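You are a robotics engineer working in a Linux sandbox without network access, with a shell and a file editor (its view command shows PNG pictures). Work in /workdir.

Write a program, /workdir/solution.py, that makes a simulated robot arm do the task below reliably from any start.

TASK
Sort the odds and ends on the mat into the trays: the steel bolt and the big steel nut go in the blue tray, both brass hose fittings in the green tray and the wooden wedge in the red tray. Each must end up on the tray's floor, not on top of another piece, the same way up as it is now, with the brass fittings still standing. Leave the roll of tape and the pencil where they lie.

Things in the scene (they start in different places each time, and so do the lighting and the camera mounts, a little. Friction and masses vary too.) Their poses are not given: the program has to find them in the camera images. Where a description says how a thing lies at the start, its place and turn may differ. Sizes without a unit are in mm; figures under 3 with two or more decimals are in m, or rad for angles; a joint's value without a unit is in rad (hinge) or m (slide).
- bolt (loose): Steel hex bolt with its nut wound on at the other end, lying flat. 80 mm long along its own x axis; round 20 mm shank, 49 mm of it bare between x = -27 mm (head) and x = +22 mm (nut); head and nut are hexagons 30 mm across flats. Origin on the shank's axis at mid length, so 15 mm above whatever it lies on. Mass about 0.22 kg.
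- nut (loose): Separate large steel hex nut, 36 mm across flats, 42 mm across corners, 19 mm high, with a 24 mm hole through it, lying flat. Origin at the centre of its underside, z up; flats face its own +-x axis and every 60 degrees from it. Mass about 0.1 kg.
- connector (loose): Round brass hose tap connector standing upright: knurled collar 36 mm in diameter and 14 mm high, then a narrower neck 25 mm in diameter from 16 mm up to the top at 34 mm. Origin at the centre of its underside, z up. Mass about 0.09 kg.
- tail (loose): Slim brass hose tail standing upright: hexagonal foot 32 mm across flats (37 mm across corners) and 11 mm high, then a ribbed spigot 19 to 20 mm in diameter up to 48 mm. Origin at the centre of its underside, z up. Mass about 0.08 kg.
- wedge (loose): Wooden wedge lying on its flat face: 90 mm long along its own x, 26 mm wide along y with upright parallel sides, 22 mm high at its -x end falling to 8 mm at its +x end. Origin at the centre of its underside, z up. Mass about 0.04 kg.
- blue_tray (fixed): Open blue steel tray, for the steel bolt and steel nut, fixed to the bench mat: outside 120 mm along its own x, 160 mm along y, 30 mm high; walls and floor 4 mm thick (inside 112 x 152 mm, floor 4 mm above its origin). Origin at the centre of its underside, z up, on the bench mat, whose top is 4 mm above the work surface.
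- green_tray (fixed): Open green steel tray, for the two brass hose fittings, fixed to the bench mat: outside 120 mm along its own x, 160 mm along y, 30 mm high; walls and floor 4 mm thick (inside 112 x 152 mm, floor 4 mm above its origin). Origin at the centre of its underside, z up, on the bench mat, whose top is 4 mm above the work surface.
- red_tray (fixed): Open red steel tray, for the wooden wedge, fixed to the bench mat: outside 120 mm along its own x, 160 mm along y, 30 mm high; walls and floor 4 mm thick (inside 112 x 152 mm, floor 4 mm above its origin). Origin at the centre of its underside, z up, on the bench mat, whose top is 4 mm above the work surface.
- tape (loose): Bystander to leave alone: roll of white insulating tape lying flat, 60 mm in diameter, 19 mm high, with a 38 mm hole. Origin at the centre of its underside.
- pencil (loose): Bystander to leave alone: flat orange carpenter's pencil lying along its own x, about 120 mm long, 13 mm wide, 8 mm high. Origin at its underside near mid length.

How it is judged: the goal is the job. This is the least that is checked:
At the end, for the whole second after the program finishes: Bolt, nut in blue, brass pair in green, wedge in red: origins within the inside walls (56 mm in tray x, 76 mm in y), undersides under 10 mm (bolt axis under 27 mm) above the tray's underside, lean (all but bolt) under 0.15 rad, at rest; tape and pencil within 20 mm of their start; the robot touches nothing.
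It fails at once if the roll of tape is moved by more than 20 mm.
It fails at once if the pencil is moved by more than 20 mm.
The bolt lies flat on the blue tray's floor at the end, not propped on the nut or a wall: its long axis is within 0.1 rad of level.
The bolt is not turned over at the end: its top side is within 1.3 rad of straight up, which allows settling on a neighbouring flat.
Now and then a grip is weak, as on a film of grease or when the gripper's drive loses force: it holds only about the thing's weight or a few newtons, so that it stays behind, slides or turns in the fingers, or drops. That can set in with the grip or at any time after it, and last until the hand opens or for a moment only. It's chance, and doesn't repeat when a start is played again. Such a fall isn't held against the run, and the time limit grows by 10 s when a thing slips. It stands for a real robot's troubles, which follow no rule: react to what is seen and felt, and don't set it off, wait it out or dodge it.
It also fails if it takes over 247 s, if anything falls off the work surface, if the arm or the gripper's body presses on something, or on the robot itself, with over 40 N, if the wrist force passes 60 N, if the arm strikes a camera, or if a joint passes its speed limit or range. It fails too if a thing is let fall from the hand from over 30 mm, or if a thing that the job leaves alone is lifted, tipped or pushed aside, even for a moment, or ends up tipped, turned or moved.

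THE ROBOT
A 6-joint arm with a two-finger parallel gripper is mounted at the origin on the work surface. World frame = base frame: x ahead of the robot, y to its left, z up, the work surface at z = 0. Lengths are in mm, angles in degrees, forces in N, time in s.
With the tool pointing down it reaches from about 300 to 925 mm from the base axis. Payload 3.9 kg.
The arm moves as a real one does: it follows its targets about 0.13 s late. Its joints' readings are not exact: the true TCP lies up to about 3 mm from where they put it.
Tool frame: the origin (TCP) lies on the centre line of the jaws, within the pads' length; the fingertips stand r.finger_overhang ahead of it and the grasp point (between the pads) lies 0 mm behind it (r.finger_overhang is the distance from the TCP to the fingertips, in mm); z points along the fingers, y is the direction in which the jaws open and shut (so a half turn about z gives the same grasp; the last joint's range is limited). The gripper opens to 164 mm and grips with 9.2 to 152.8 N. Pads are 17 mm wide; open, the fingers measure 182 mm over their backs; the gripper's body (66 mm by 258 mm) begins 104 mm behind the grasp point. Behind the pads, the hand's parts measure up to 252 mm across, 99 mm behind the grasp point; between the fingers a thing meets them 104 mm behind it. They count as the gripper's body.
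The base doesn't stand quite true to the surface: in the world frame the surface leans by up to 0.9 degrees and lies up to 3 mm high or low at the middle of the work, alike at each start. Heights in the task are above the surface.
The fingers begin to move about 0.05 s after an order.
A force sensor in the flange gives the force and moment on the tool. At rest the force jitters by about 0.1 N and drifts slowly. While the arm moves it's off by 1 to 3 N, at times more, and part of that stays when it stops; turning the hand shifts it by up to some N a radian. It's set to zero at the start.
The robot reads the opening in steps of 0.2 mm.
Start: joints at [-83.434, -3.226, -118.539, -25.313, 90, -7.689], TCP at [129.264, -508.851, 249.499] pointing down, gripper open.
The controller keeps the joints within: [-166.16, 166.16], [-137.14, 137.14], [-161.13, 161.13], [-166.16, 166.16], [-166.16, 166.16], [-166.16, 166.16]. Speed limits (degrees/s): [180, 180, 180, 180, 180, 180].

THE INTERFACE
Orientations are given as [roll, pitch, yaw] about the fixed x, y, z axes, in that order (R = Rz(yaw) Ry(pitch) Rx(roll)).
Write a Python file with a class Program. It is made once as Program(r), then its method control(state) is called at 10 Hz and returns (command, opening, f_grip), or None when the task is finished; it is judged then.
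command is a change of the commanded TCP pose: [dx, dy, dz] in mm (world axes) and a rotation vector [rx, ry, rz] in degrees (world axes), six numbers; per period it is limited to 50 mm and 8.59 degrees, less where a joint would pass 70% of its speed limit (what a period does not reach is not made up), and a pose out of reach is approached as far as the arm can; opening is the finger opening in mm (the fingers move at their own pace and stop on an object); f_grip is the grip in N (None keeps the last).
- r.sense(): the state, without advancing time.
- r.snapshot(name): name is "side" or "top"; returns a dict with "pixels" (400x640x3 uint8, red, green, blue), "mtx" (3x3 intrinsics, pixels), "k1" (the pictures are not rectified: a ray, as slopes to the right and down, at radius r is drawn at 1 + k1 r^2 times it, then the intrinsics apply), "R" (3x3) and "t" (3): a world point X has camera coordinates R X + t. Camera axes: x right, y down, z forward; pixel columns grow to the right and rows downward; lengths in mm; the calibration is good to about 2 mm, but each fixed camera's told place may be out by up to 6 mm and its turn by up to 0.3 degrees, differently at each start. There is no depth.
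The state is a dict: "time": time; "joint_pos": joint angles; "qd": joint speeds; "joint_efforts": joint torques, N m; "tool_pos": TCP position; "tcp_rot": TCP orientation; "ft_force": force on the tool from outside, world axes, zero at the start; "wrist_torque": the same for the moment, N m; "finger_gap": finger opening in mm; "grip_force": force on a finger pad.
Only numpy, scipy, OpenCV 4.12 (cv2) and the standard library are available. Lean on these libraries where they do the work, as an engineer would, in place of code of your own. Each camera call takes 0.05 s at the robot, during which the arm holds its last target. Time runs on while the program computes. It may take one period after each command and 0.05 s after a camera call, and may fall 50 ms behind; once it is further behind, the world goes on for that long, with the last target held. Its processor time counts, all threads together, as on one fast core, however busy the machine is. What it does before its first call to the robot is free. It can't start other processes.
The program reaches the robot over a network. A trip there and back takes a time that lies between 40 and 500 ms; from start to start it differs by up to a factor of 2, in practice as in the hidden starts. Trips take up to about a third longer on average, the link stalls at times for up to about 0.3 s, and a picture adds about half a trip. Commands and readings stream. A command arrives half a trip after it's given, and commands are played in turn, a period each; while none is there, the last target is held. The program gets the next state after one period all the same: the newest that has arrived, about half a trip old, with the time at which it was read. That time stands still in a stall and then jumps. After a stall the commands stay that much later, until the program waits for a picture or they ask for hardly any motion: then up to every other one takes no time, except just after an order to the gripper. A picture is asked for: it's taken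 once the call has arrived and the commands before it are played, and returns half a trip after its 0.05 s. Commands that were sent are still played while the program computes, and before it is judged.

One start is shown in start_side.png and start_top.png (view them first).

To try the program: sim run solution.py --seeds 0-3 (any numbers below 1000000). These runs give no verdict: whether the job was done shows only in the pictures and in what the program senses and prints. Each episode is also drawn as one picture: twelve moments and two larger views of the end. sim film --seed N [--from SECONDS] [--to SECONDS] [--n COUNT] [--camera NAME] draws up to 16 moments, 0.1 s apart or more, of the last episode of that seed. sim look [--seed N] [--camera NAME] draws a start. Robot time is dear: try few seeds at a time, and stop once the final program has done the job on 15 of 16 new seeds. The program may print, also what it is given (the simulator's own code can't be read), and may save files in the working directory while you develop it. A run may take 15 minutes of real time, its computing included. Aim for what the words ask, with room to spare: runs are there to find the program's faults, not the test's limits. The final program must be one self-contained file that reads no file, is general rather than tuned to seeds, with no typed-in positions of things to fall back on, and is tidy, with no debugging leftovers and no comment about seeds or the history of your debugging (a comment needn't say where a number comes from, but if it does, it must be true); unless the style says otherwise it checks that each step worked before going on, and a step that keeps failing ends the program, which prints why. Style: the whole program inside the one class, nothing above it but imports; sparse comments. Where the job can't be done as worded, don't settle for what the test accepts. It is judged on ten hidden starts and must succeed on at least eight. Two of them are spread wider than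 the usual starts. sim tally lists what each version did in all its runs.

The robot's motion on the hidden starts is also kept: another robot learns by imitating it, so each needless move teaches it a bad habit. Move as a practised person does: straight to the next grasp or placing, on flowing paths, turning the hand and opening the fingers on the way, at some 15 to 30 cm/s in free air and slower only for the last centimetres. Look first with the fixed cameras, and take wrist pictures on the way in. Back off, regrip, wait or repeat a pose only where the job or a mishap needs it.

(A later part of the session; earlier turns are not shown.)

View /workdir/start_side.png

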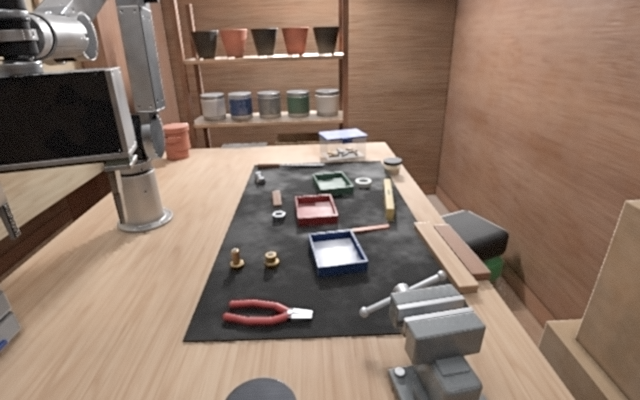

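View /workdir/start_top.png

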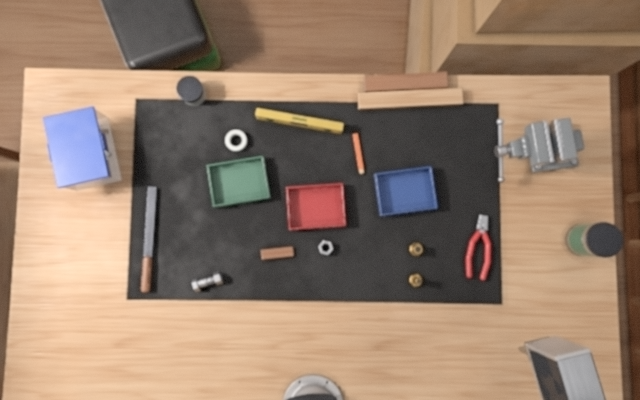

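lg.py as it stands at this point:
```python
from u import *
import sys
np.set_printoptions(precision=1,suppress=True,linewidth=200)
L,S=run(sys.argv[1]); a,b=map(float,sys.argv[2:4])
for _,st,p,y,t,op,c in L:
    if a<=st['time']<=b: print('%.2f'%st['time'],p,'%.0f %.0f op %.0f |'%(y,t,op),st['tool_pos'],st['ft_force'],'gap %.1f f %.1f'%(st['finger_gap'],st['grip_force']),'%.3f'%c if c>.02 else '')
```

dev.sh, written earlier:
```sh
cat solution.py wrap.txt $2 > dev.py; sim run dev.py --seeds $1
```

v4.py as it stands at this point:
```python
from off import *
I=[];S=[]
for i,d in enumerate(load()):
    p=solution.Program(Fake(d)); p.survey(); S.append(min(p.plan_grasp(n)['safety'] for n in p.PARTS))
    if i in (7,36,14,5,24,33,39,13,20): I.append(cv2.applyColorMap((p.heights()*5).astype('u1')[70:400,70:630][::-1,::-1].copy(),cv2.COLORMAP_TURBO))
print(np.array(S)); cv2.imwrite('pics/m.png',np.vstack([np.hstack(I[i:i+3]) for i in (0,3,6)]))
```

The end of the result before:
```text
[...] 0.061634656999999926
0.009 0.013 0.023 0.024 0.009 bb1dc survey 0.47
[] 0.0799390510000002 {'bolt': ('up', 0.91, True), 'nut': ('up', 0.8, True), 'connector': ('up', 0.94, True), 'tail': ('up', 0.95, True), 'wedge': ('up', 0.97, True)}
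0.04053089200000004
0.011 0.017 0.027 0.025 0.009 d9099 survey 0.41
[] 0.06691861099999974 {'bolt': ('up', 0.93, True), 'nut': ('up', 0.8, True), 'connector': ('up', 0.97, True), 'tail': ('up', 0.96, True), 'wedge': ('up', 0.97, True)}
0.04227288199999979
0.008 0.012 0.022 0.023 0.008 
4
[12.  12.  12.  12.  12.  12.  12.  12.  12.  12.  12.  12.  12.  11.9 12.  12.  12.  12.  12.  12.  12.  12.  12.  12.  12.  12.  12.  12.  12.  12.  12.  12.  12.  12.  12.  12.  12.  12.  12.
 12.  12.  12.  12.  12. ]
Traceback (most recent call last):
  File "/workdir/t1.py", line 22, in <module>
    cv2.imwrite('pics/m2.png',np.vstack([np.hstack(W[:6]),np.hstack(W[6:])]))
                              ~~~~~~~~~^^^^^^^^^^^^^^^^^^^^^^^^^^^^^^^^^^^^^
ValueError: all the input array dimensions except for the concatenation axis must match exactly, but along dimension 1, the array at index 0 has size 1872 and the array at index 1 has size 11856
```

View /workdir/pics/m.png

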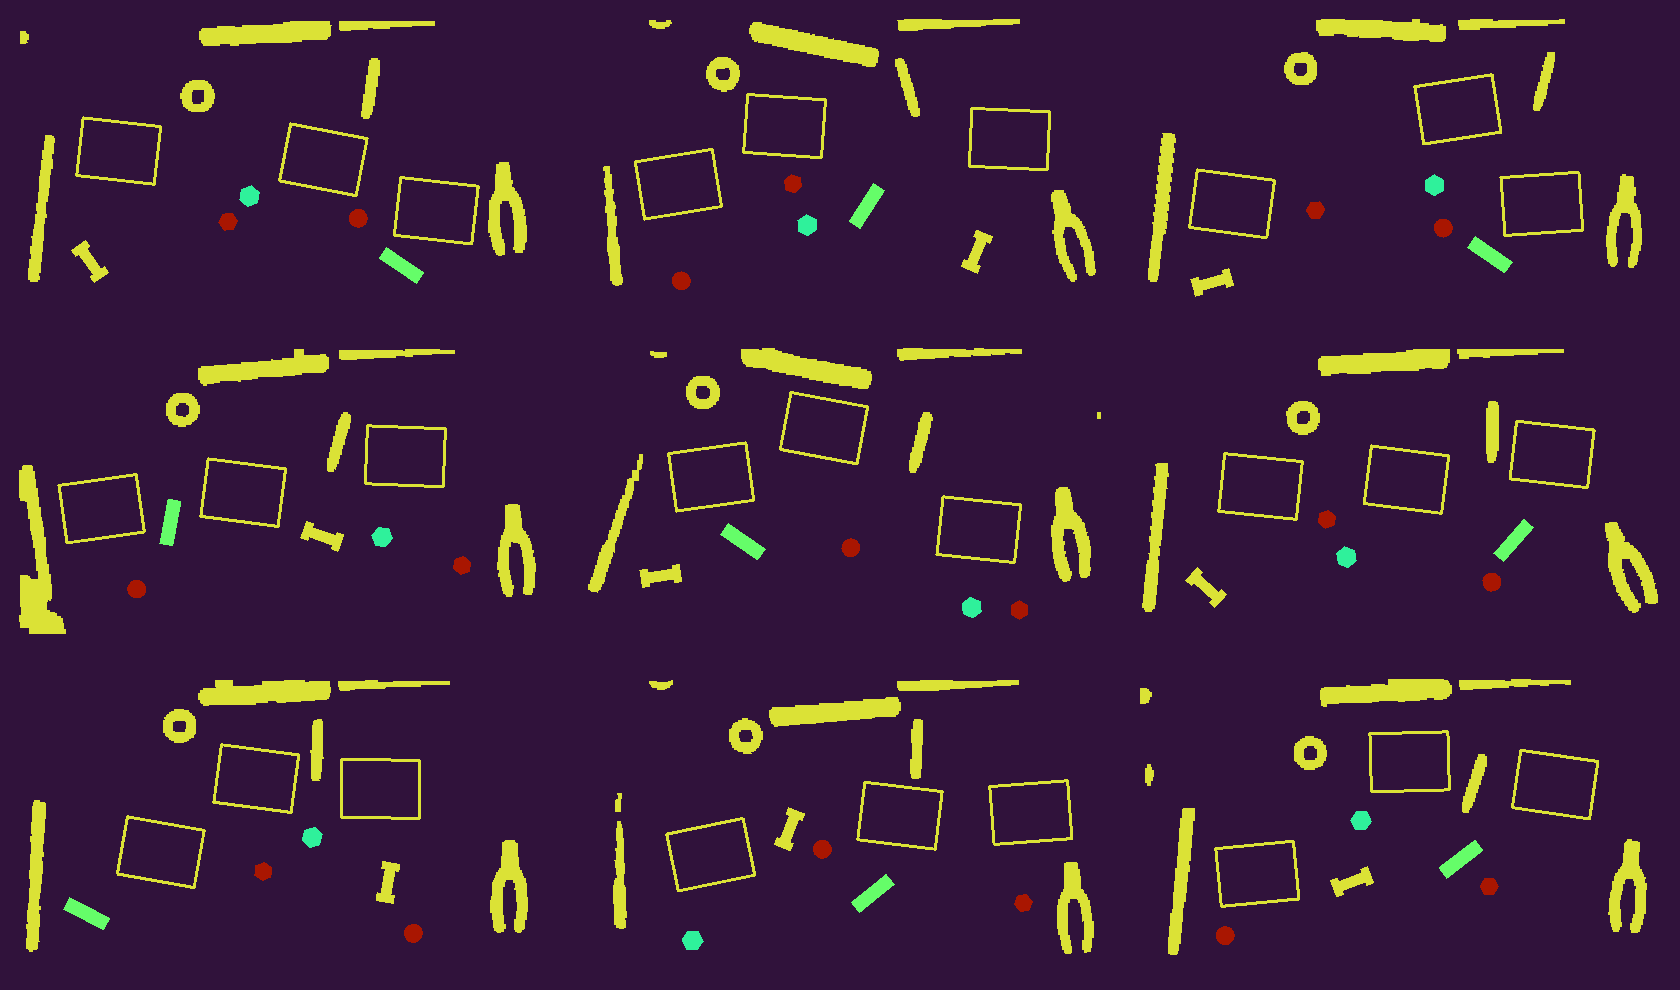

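```bash
cd /workdir; sim run solution.py --seeds 200-207 | grep -v drawn; cat > end.py <<'E'
import cv2,glob,sys,numpy as np,os
I=[]
for s in range(int(sys.argv[1]),int(sys.argv[2])+1):
    im=cv2.imread(max(glob.glob('pics/film_*_%d.png'%s),key=os.path.getmtime))
    a=cv2.resize(im[675+105:675+335,70:530],None,fx=1.4,fy=1.4,interpolation=cv2.INTER_CUBIC); b=cv2.resize(im[675+170:675+331,780:1028],(496,322),interpolation=cv2.INTER_CUBIC)
    cv2.putText(a,str(s),(5,20),0,.7,(0,255,255),2); I.append(np.hstack([a[:322],b]))
cv2.imwrite('pics/m.png',np.vstack([np.hstack(I[i:i+2]) for i in range(0,len(I),2)]))
E
python3 end.py 200 207
```

View /workdir/pics/m.png

```text
seed 200: ran (37.86 s, 0.41 s of it while the program computed)
  peaks (forces smoothed over 0.04 s; joint_speed as a share of its limit): {'wrist_N': 7.15, 'joint_speed': 0.3}
  printed:
    All five parts are in their trays
seed 201: ran (34.88 s, 0.42 s of it while the program computed)
  peaks (forces smoothed over 0.04 s; joint_speed as a share of its limit): {'wrist_N': 6.86, 'joint_speed': 0.35}
  printed:
    All five parts are in their trays
seed 202: ran (40.68 s, 0.48 s of it while the program computed)
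  peaks (forces smoothed over 0.04 s; joint_speed as a share of its limit): {'wrist_N': 22.01, 'joint_speed': 0.27}
  printed:
    The bolt slipped from the fingers
    All five parts are in their trays
seed 203: ran (40.45 s, 0.47 s of it while the program computed)
  peaks (forces smoothed over 0.04 s; joint_speed as a share of its limit): {'wrist_N': 7.12, 'joint_speed': 0.32}
  printed:
    The grip on the wedge is weak; gripping again
    The grip on the wedge is weak; gripping again
    All five parts are in their trays
seed 204: ran (34.09 s, 0.35 s of it while the program computed)
  peaks (forces smoothed over 0.04 s; joint_speed as a share of its limit): {'wrist_N': 7.33, 'joint_speed': 0.36}
  printed:
    All five parts are in their trays
seed 205: ran (43.06 s, 0.37 s of it while the program computed)
  peaks (forces smoothed over 0.04 s; joint_speed as a share of its limit): {'wrist_N': 7.2, 'joint_speed': 0.32}
  printed:
    The nut slipped from the fingers
    All five parts are in their trays
seed 206: ran (37.57 s, 0.4 s of it while the program computed)
  peaks (forces smoothed over 0.04 s; joint_speed as a share of its limit): {'wrist_N': 7.12, 'joint_speed': 0.28}
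  printed:
    All five parts are in their trays
seed 207: ran (33.82 s, 0.49 s of it while the program computed)
  peaks (forces smoothed over 0.04 s; joint_speed as a share of its limit): {'wrist_N': 7.7, 'joint_speed': 0.48}
  printed:
    All five parts are in their trays
8 run
```

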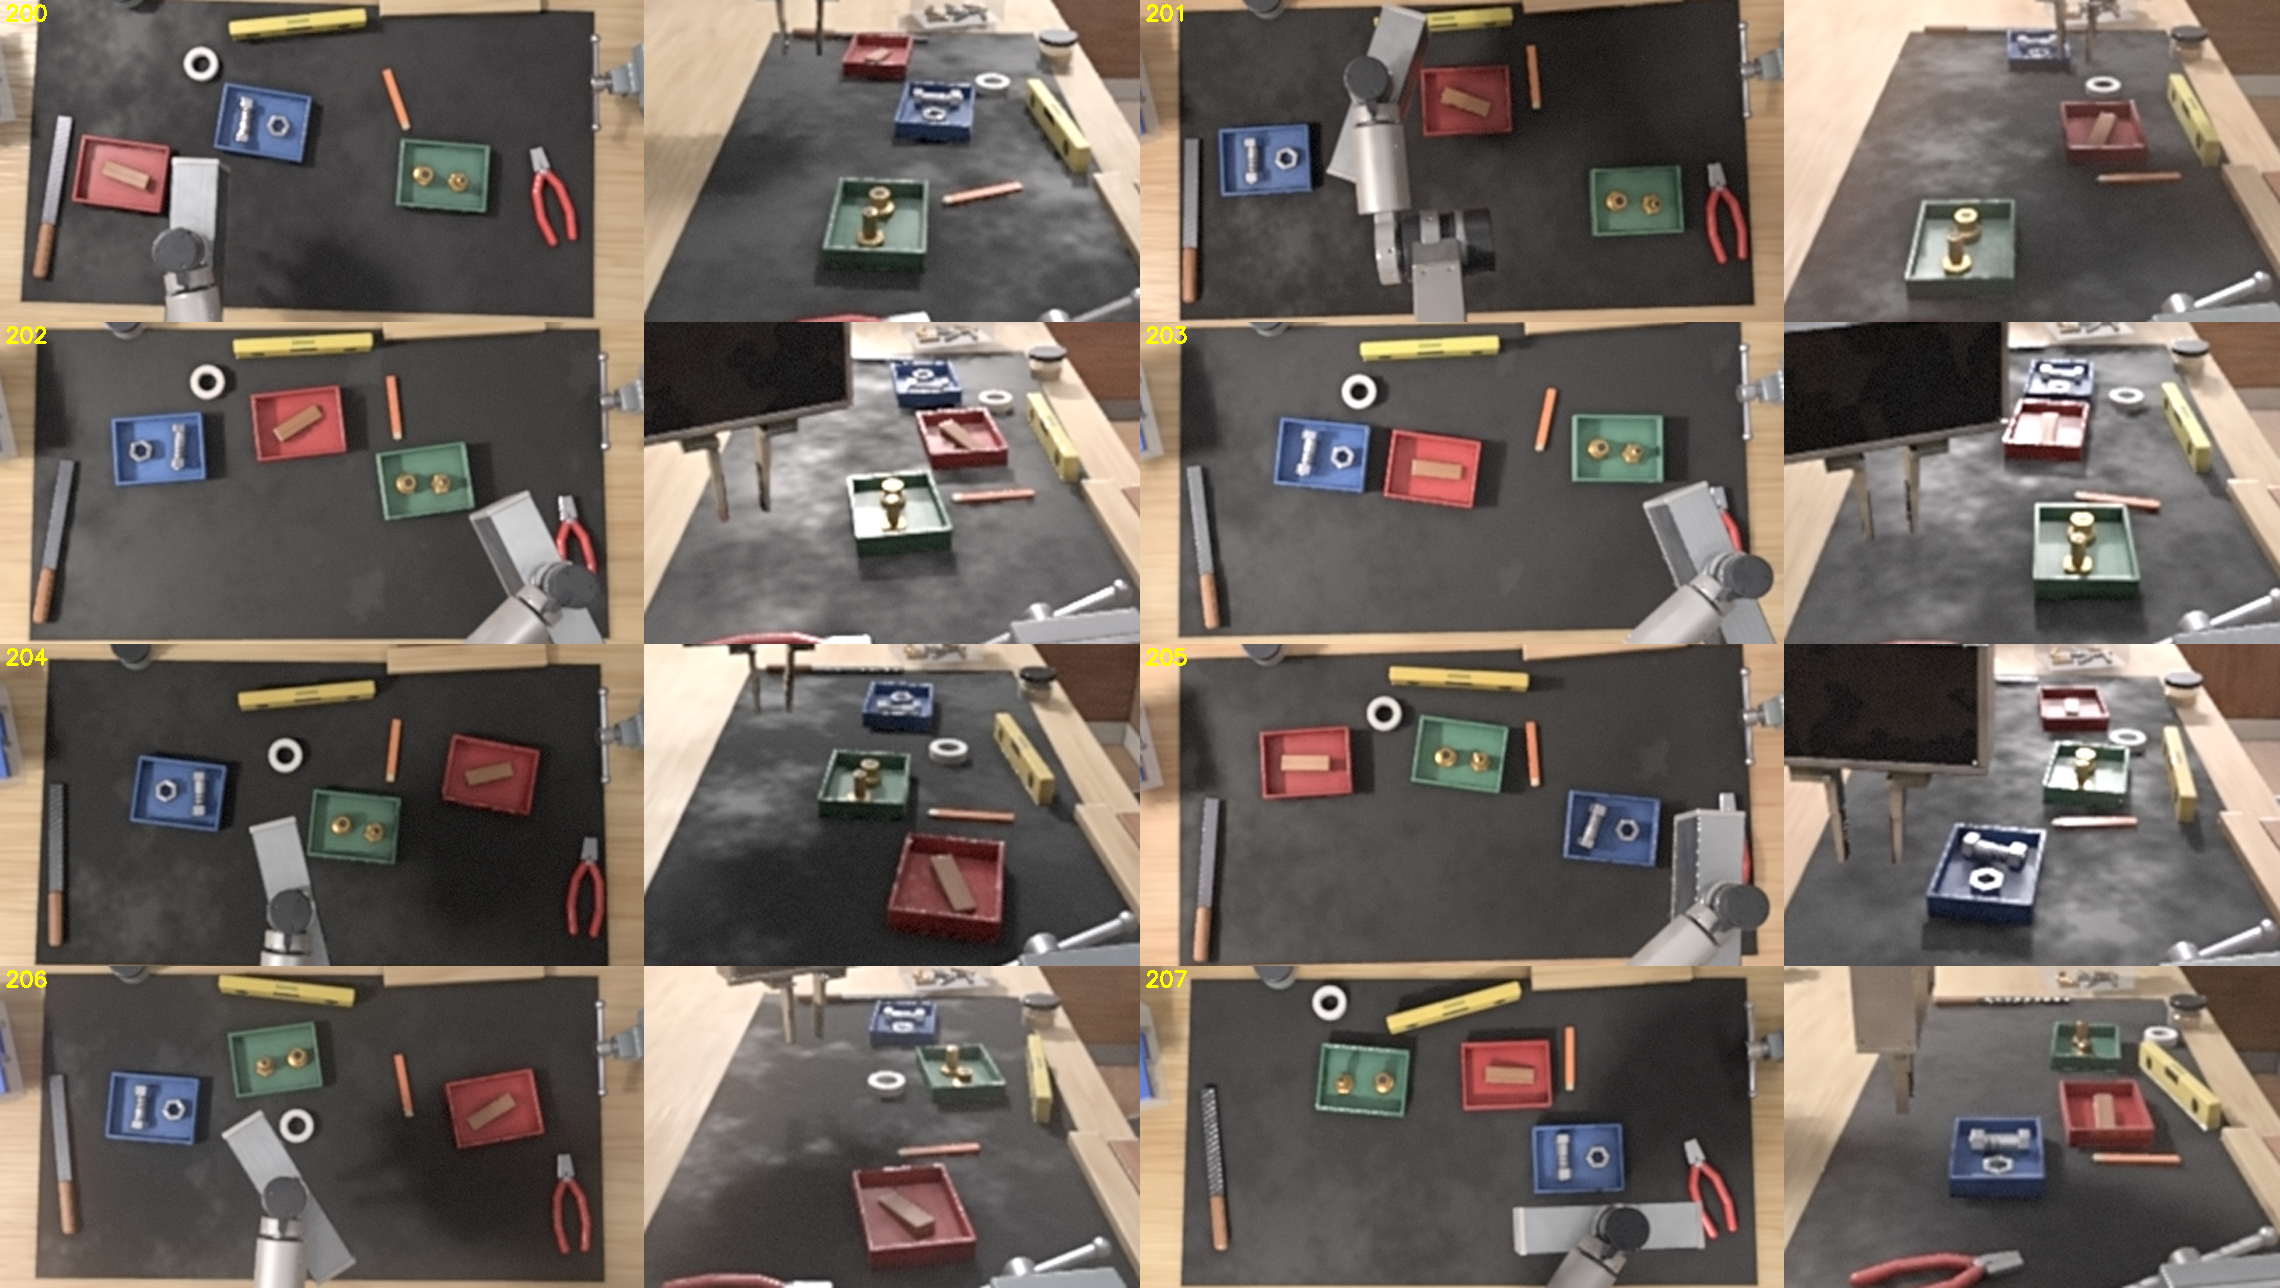

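```bash
cd /workdir; cat > weak.txt <<'E'
Logged = Program
class Program(Logged):
    done = (); fake = False
    def grip_is_weak(s): return s.fake or Logged.grip_is_weak(s)
    def carry(s, n, p, g):
        gen = Logged.carry(s, n, p, g); k = 0; at = -1 if n in s.done else len(s.done) % 4; s.done += (n,) * (n not in s.done)
        while True:
            s.fake = k == at
            try: c = next(gen)
            except StopIteration as e: s.fake = False; return e.value
            yield c
            k += 1
E
sh dev.sh 28 weak.txt | grep -v drawn; sim run solution.py --seeds 208-215 | grep -v drawn; python3 end.py 208 215; sim tally | tail -4
```

View /workdir/pics/m.png

```text
seed 28: ran (43.23 s, 0.51 s of it while the program computed)
  peaks (forces smoothed over 0.04 s; joint_speed as a share of its limit): {'wrist_N': 7.31, 'joint_speed': 0.34}
  printed:
    id 75323
    4.4 grip connector 24.5 op 0.0 tilt 0; carried 0.4 weak at z 34, 169 from goal
    The grip on the connector is weak; gripping again
    5.8 grip connector 24.7 op 0.0 tilt 0; carried 2.1 
    10.8 grip tail 18.7 op 0.0 tilt 0; carried 0.5 weak at z 35, 201 from goal
    The grip on the tail is weak; gripping again
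    12.3 grip tail 18.7 op 0.0 tilt 0; carried 2.6 
    18.6 grip bolt 19.5 op 0.0 tilt 0; carried 0.6 weak at z 24, 266 from goal
    The grip on the bolt is weak; gripping again
    20.2 grip bolt 19.5 op 0.0 tilt 0; carried 2.5 
    25.6 grip nut 36.0 op 0.0 tilt 0; carried 0.7 weak at z 31, 206 from goal
    The grip on the nut is weak; gripping again
    27.3 grip nut 36.0 op 0.0 tilt 0; carried 0.5 weak at z 22, 206 from goal
    The grip on the nut is weak; gripping again
    28.8 grip nut 36.0 op 0.0 tilt 0; carried 2.4 
    34.6 grip wedge 25.8 op 0.0 tilt 0; carried 0.4 weak at z 23, 459 from goal
    The grip on the wedge is weak; gripping again
    36.0 grip wedge 25.8 op 0.0 tilt 0; carried 3.1 
    41.3 look () [] [] min 0.79
    All five parts are in their trays
1 run
seed 208: ran (36.67 s, 0.4 s of it while the program computed)
  peaks (forces smoothed over 0.04 s; joint_speed as a share of its limit): {'wrist_N': 7.35, 'joint_speed': 0.34}
  printed:
    The grip on the nut is weak; gripping again
    All five parts are in their trays
seed 209: ran (38.81 s, 0.41 s of it while the program computed)
  peaks (forces smoothed over 0.04 s; joint_speed as a share of its limit): {'wrist_N': 6.87, 'joint_speed': 0.34}
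  printed:
    The grip on the connector is weak; gripping again
    All five parts are in their trays
seed 210: ran (34.05 s, 0.42 s of it while the program computed)
  peaks (forces smoothed over 0.04 s; joint_speed as a share of its limit): {'wrist_N': 6.78, 'joint_speed': 0.32}
  printed:
    All five parts are in their trays
seed 211: ran (37.78 s, 0.38 s of it while the program computed)
  peaks (forces smoothed over 0.04 s; joint_speed as a share of its limit): {'wrist_N': 7.35, 'joint_speed': 0.5}
  printed:
    The grip on the connector is weak; gripping again
    All five parts are in their trays
seed 212: ran (33.74 s, 0.31 s of it while the program computed)
  peaks (forces smoothed over 0.04 s; joint_speed as a share of its limit): {'wrist_N': 7.25, 'joint_speed': 0.33}
  printed:
    All five parts are in their trays
seed 213: ran (34.26 s, 0.42 s of it while the program computed)
  peaks (forces smoothed over 0.04 s; joint_speed as a share of its limit): {'wrist_N': 7.12, 'joint_speed': 0.42}
  printed:
    All five parts are in their trays
seed 214: ran (34.86 s, 0.42 s of it while the program computed)
  peaks (forces smoothed over 0.04 s; joint_speed as a share of its limit): {'wrist_N': 6.99, 'joint_speed': 0.3}
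  printed:
    All five parts are in their trays
seed 215: ran (34.84 s, 0.38 s of it while the program computed)
  peaks (forces smoothed over 0.04 s; joint_speed as a share of its limit): {'wrist_N': 6.99, 'joint_speed': 0.44}
  printed:
    All five parts are in their trays
8 run
version 12, dev.py: 4 runs, on seeds 20-23; peak wrist force 66 N, highest fall 31 mm, largest shift of a thing to be left alone 0 mm
version 13, dev.py: 4 runs, on seeds 24-27; peak wrist force 7 N, highest fall 2 mm, largest shift of a thing to be left alone 0 mm
version 14, solution.py as it stands: 16 runs, on seeds 200-215; peak wrist force 22 N, highest fall 0 mm, largest shift of a thing to be left alone 0 mm
version 15, dev.py: 1 runs, on seeds 28; peak wrist force 7 N, highest fall 0 mm, largest shift of a thing to be left alone 0 mm
```

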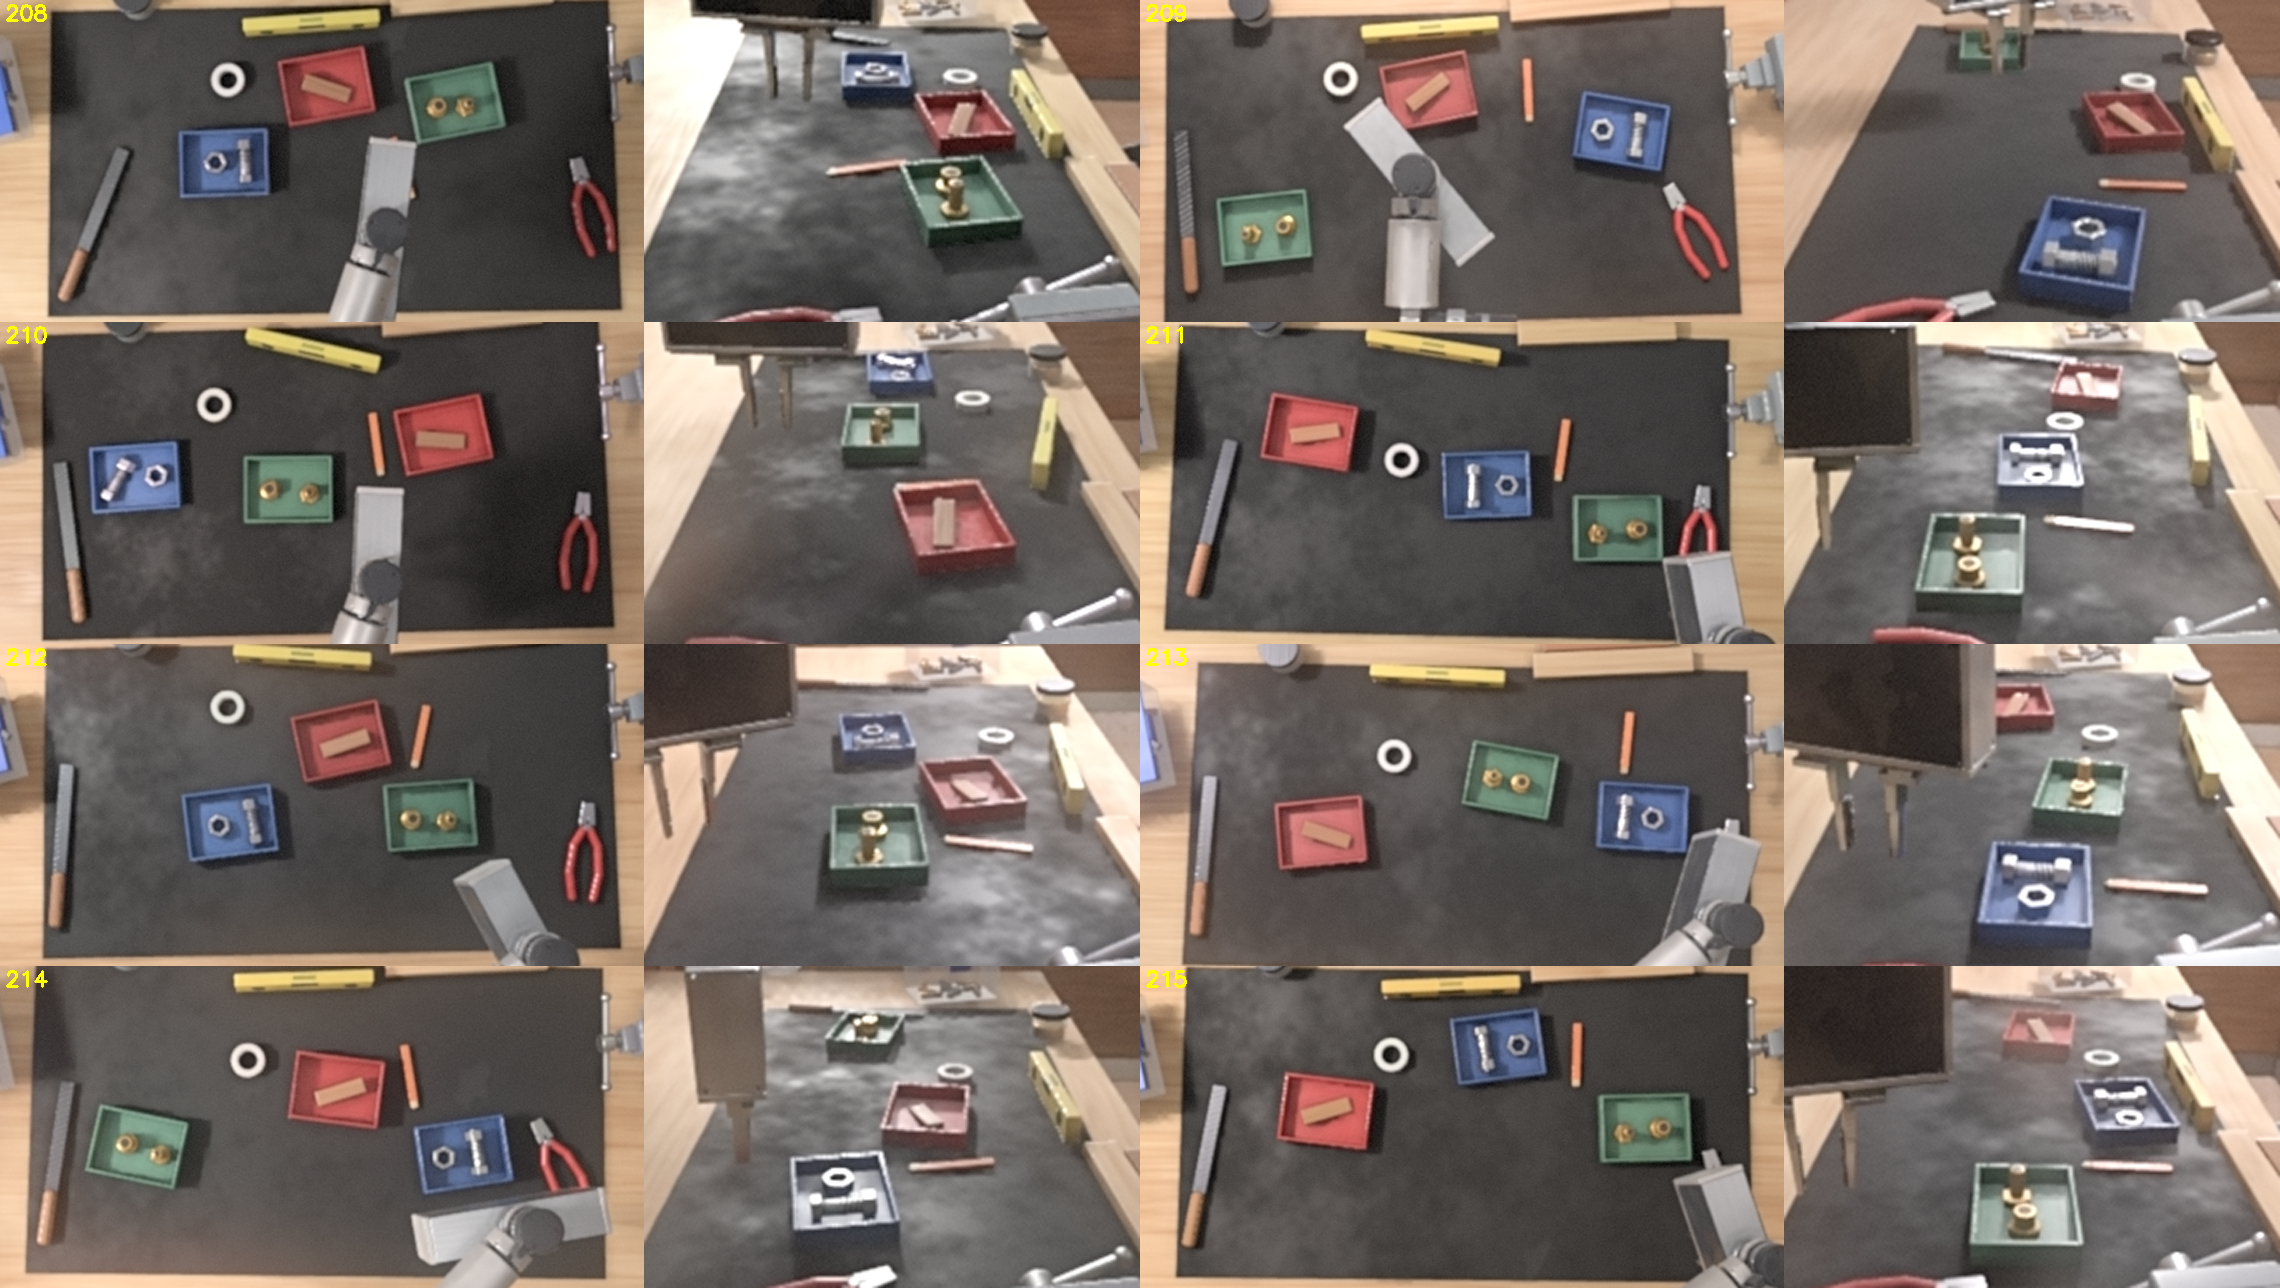

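```bash
cd /workdir; python3 lg.py 75323 26.6 29 | awk '{print $1, $(NF-4),$(NF-3),$(NF-2),$(NF-1),$NF}' | tr '\n' ';'; echo; head -12 solution.py; grep -n "open(\|seed\|pickle" solution.py; sim tally | grep -i "stands"
```

```text
26.68 0.6] gap 41.9 f 0.0;26.77 0.7] gap 55.8 f 0.0;26.88 0.7] gap 61.2 f 0.0;26.98 0.3] gap 55.8 f 0.0;27.07 0.5] gap 42.3 f 0.0;27.18 0.8] gap 36.0 f 12.0;27.27 gap 36.0 f 12.0 0.022;27.38 0.7] gap 36.0 f 6.6;27.48 0.9] gap 36.0 f 6.4;27.57 0.7] gap 36.0 f 6.4;27.68 0.7] gap 36.0 f 6.4;27.77 0.2] gap 36.0 f 6.4;27.88 0.2] gap 36.0 f 6.4;27.98 0.2] gap 36.0 f 6.4;28.07 -0.1] gap 36.0 f 6.4;28.18 0.7] gap 41.9 f 0.0;28.27 0.5] gap 54.5 f 0.0;28.37 0.3] gap 61.2 f 0.0;28.47 0.5] gap 56.9 f 0.0;28.56 0.6] gap 44.7 f 0.0;28.68 1.9] gap 36.0 f 12.0;28.77 3.4] gap 36.0 f 12.0;28.88 4.2] gap 36.0 f 12.0;28.98 4.7] gap 36.0 f 12.0;
import itertools

import cv2
import numpy as np
from scipy.ndimage import gaussian_filter1d, map_coordinates
from scipy.optimize import least_squares
from scipy.spatial.transform import Rotation


class Program:
    """Sorts five loose parts into three trays. Units: mm, degrees, N; heights are above the mat."""

version 14, solution.py as it stands: 16 runs, on seeds 200-215; peak wrist force 22 N, highest fall 0 mm, largest shift of a thing to be left alone 0 mm
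```

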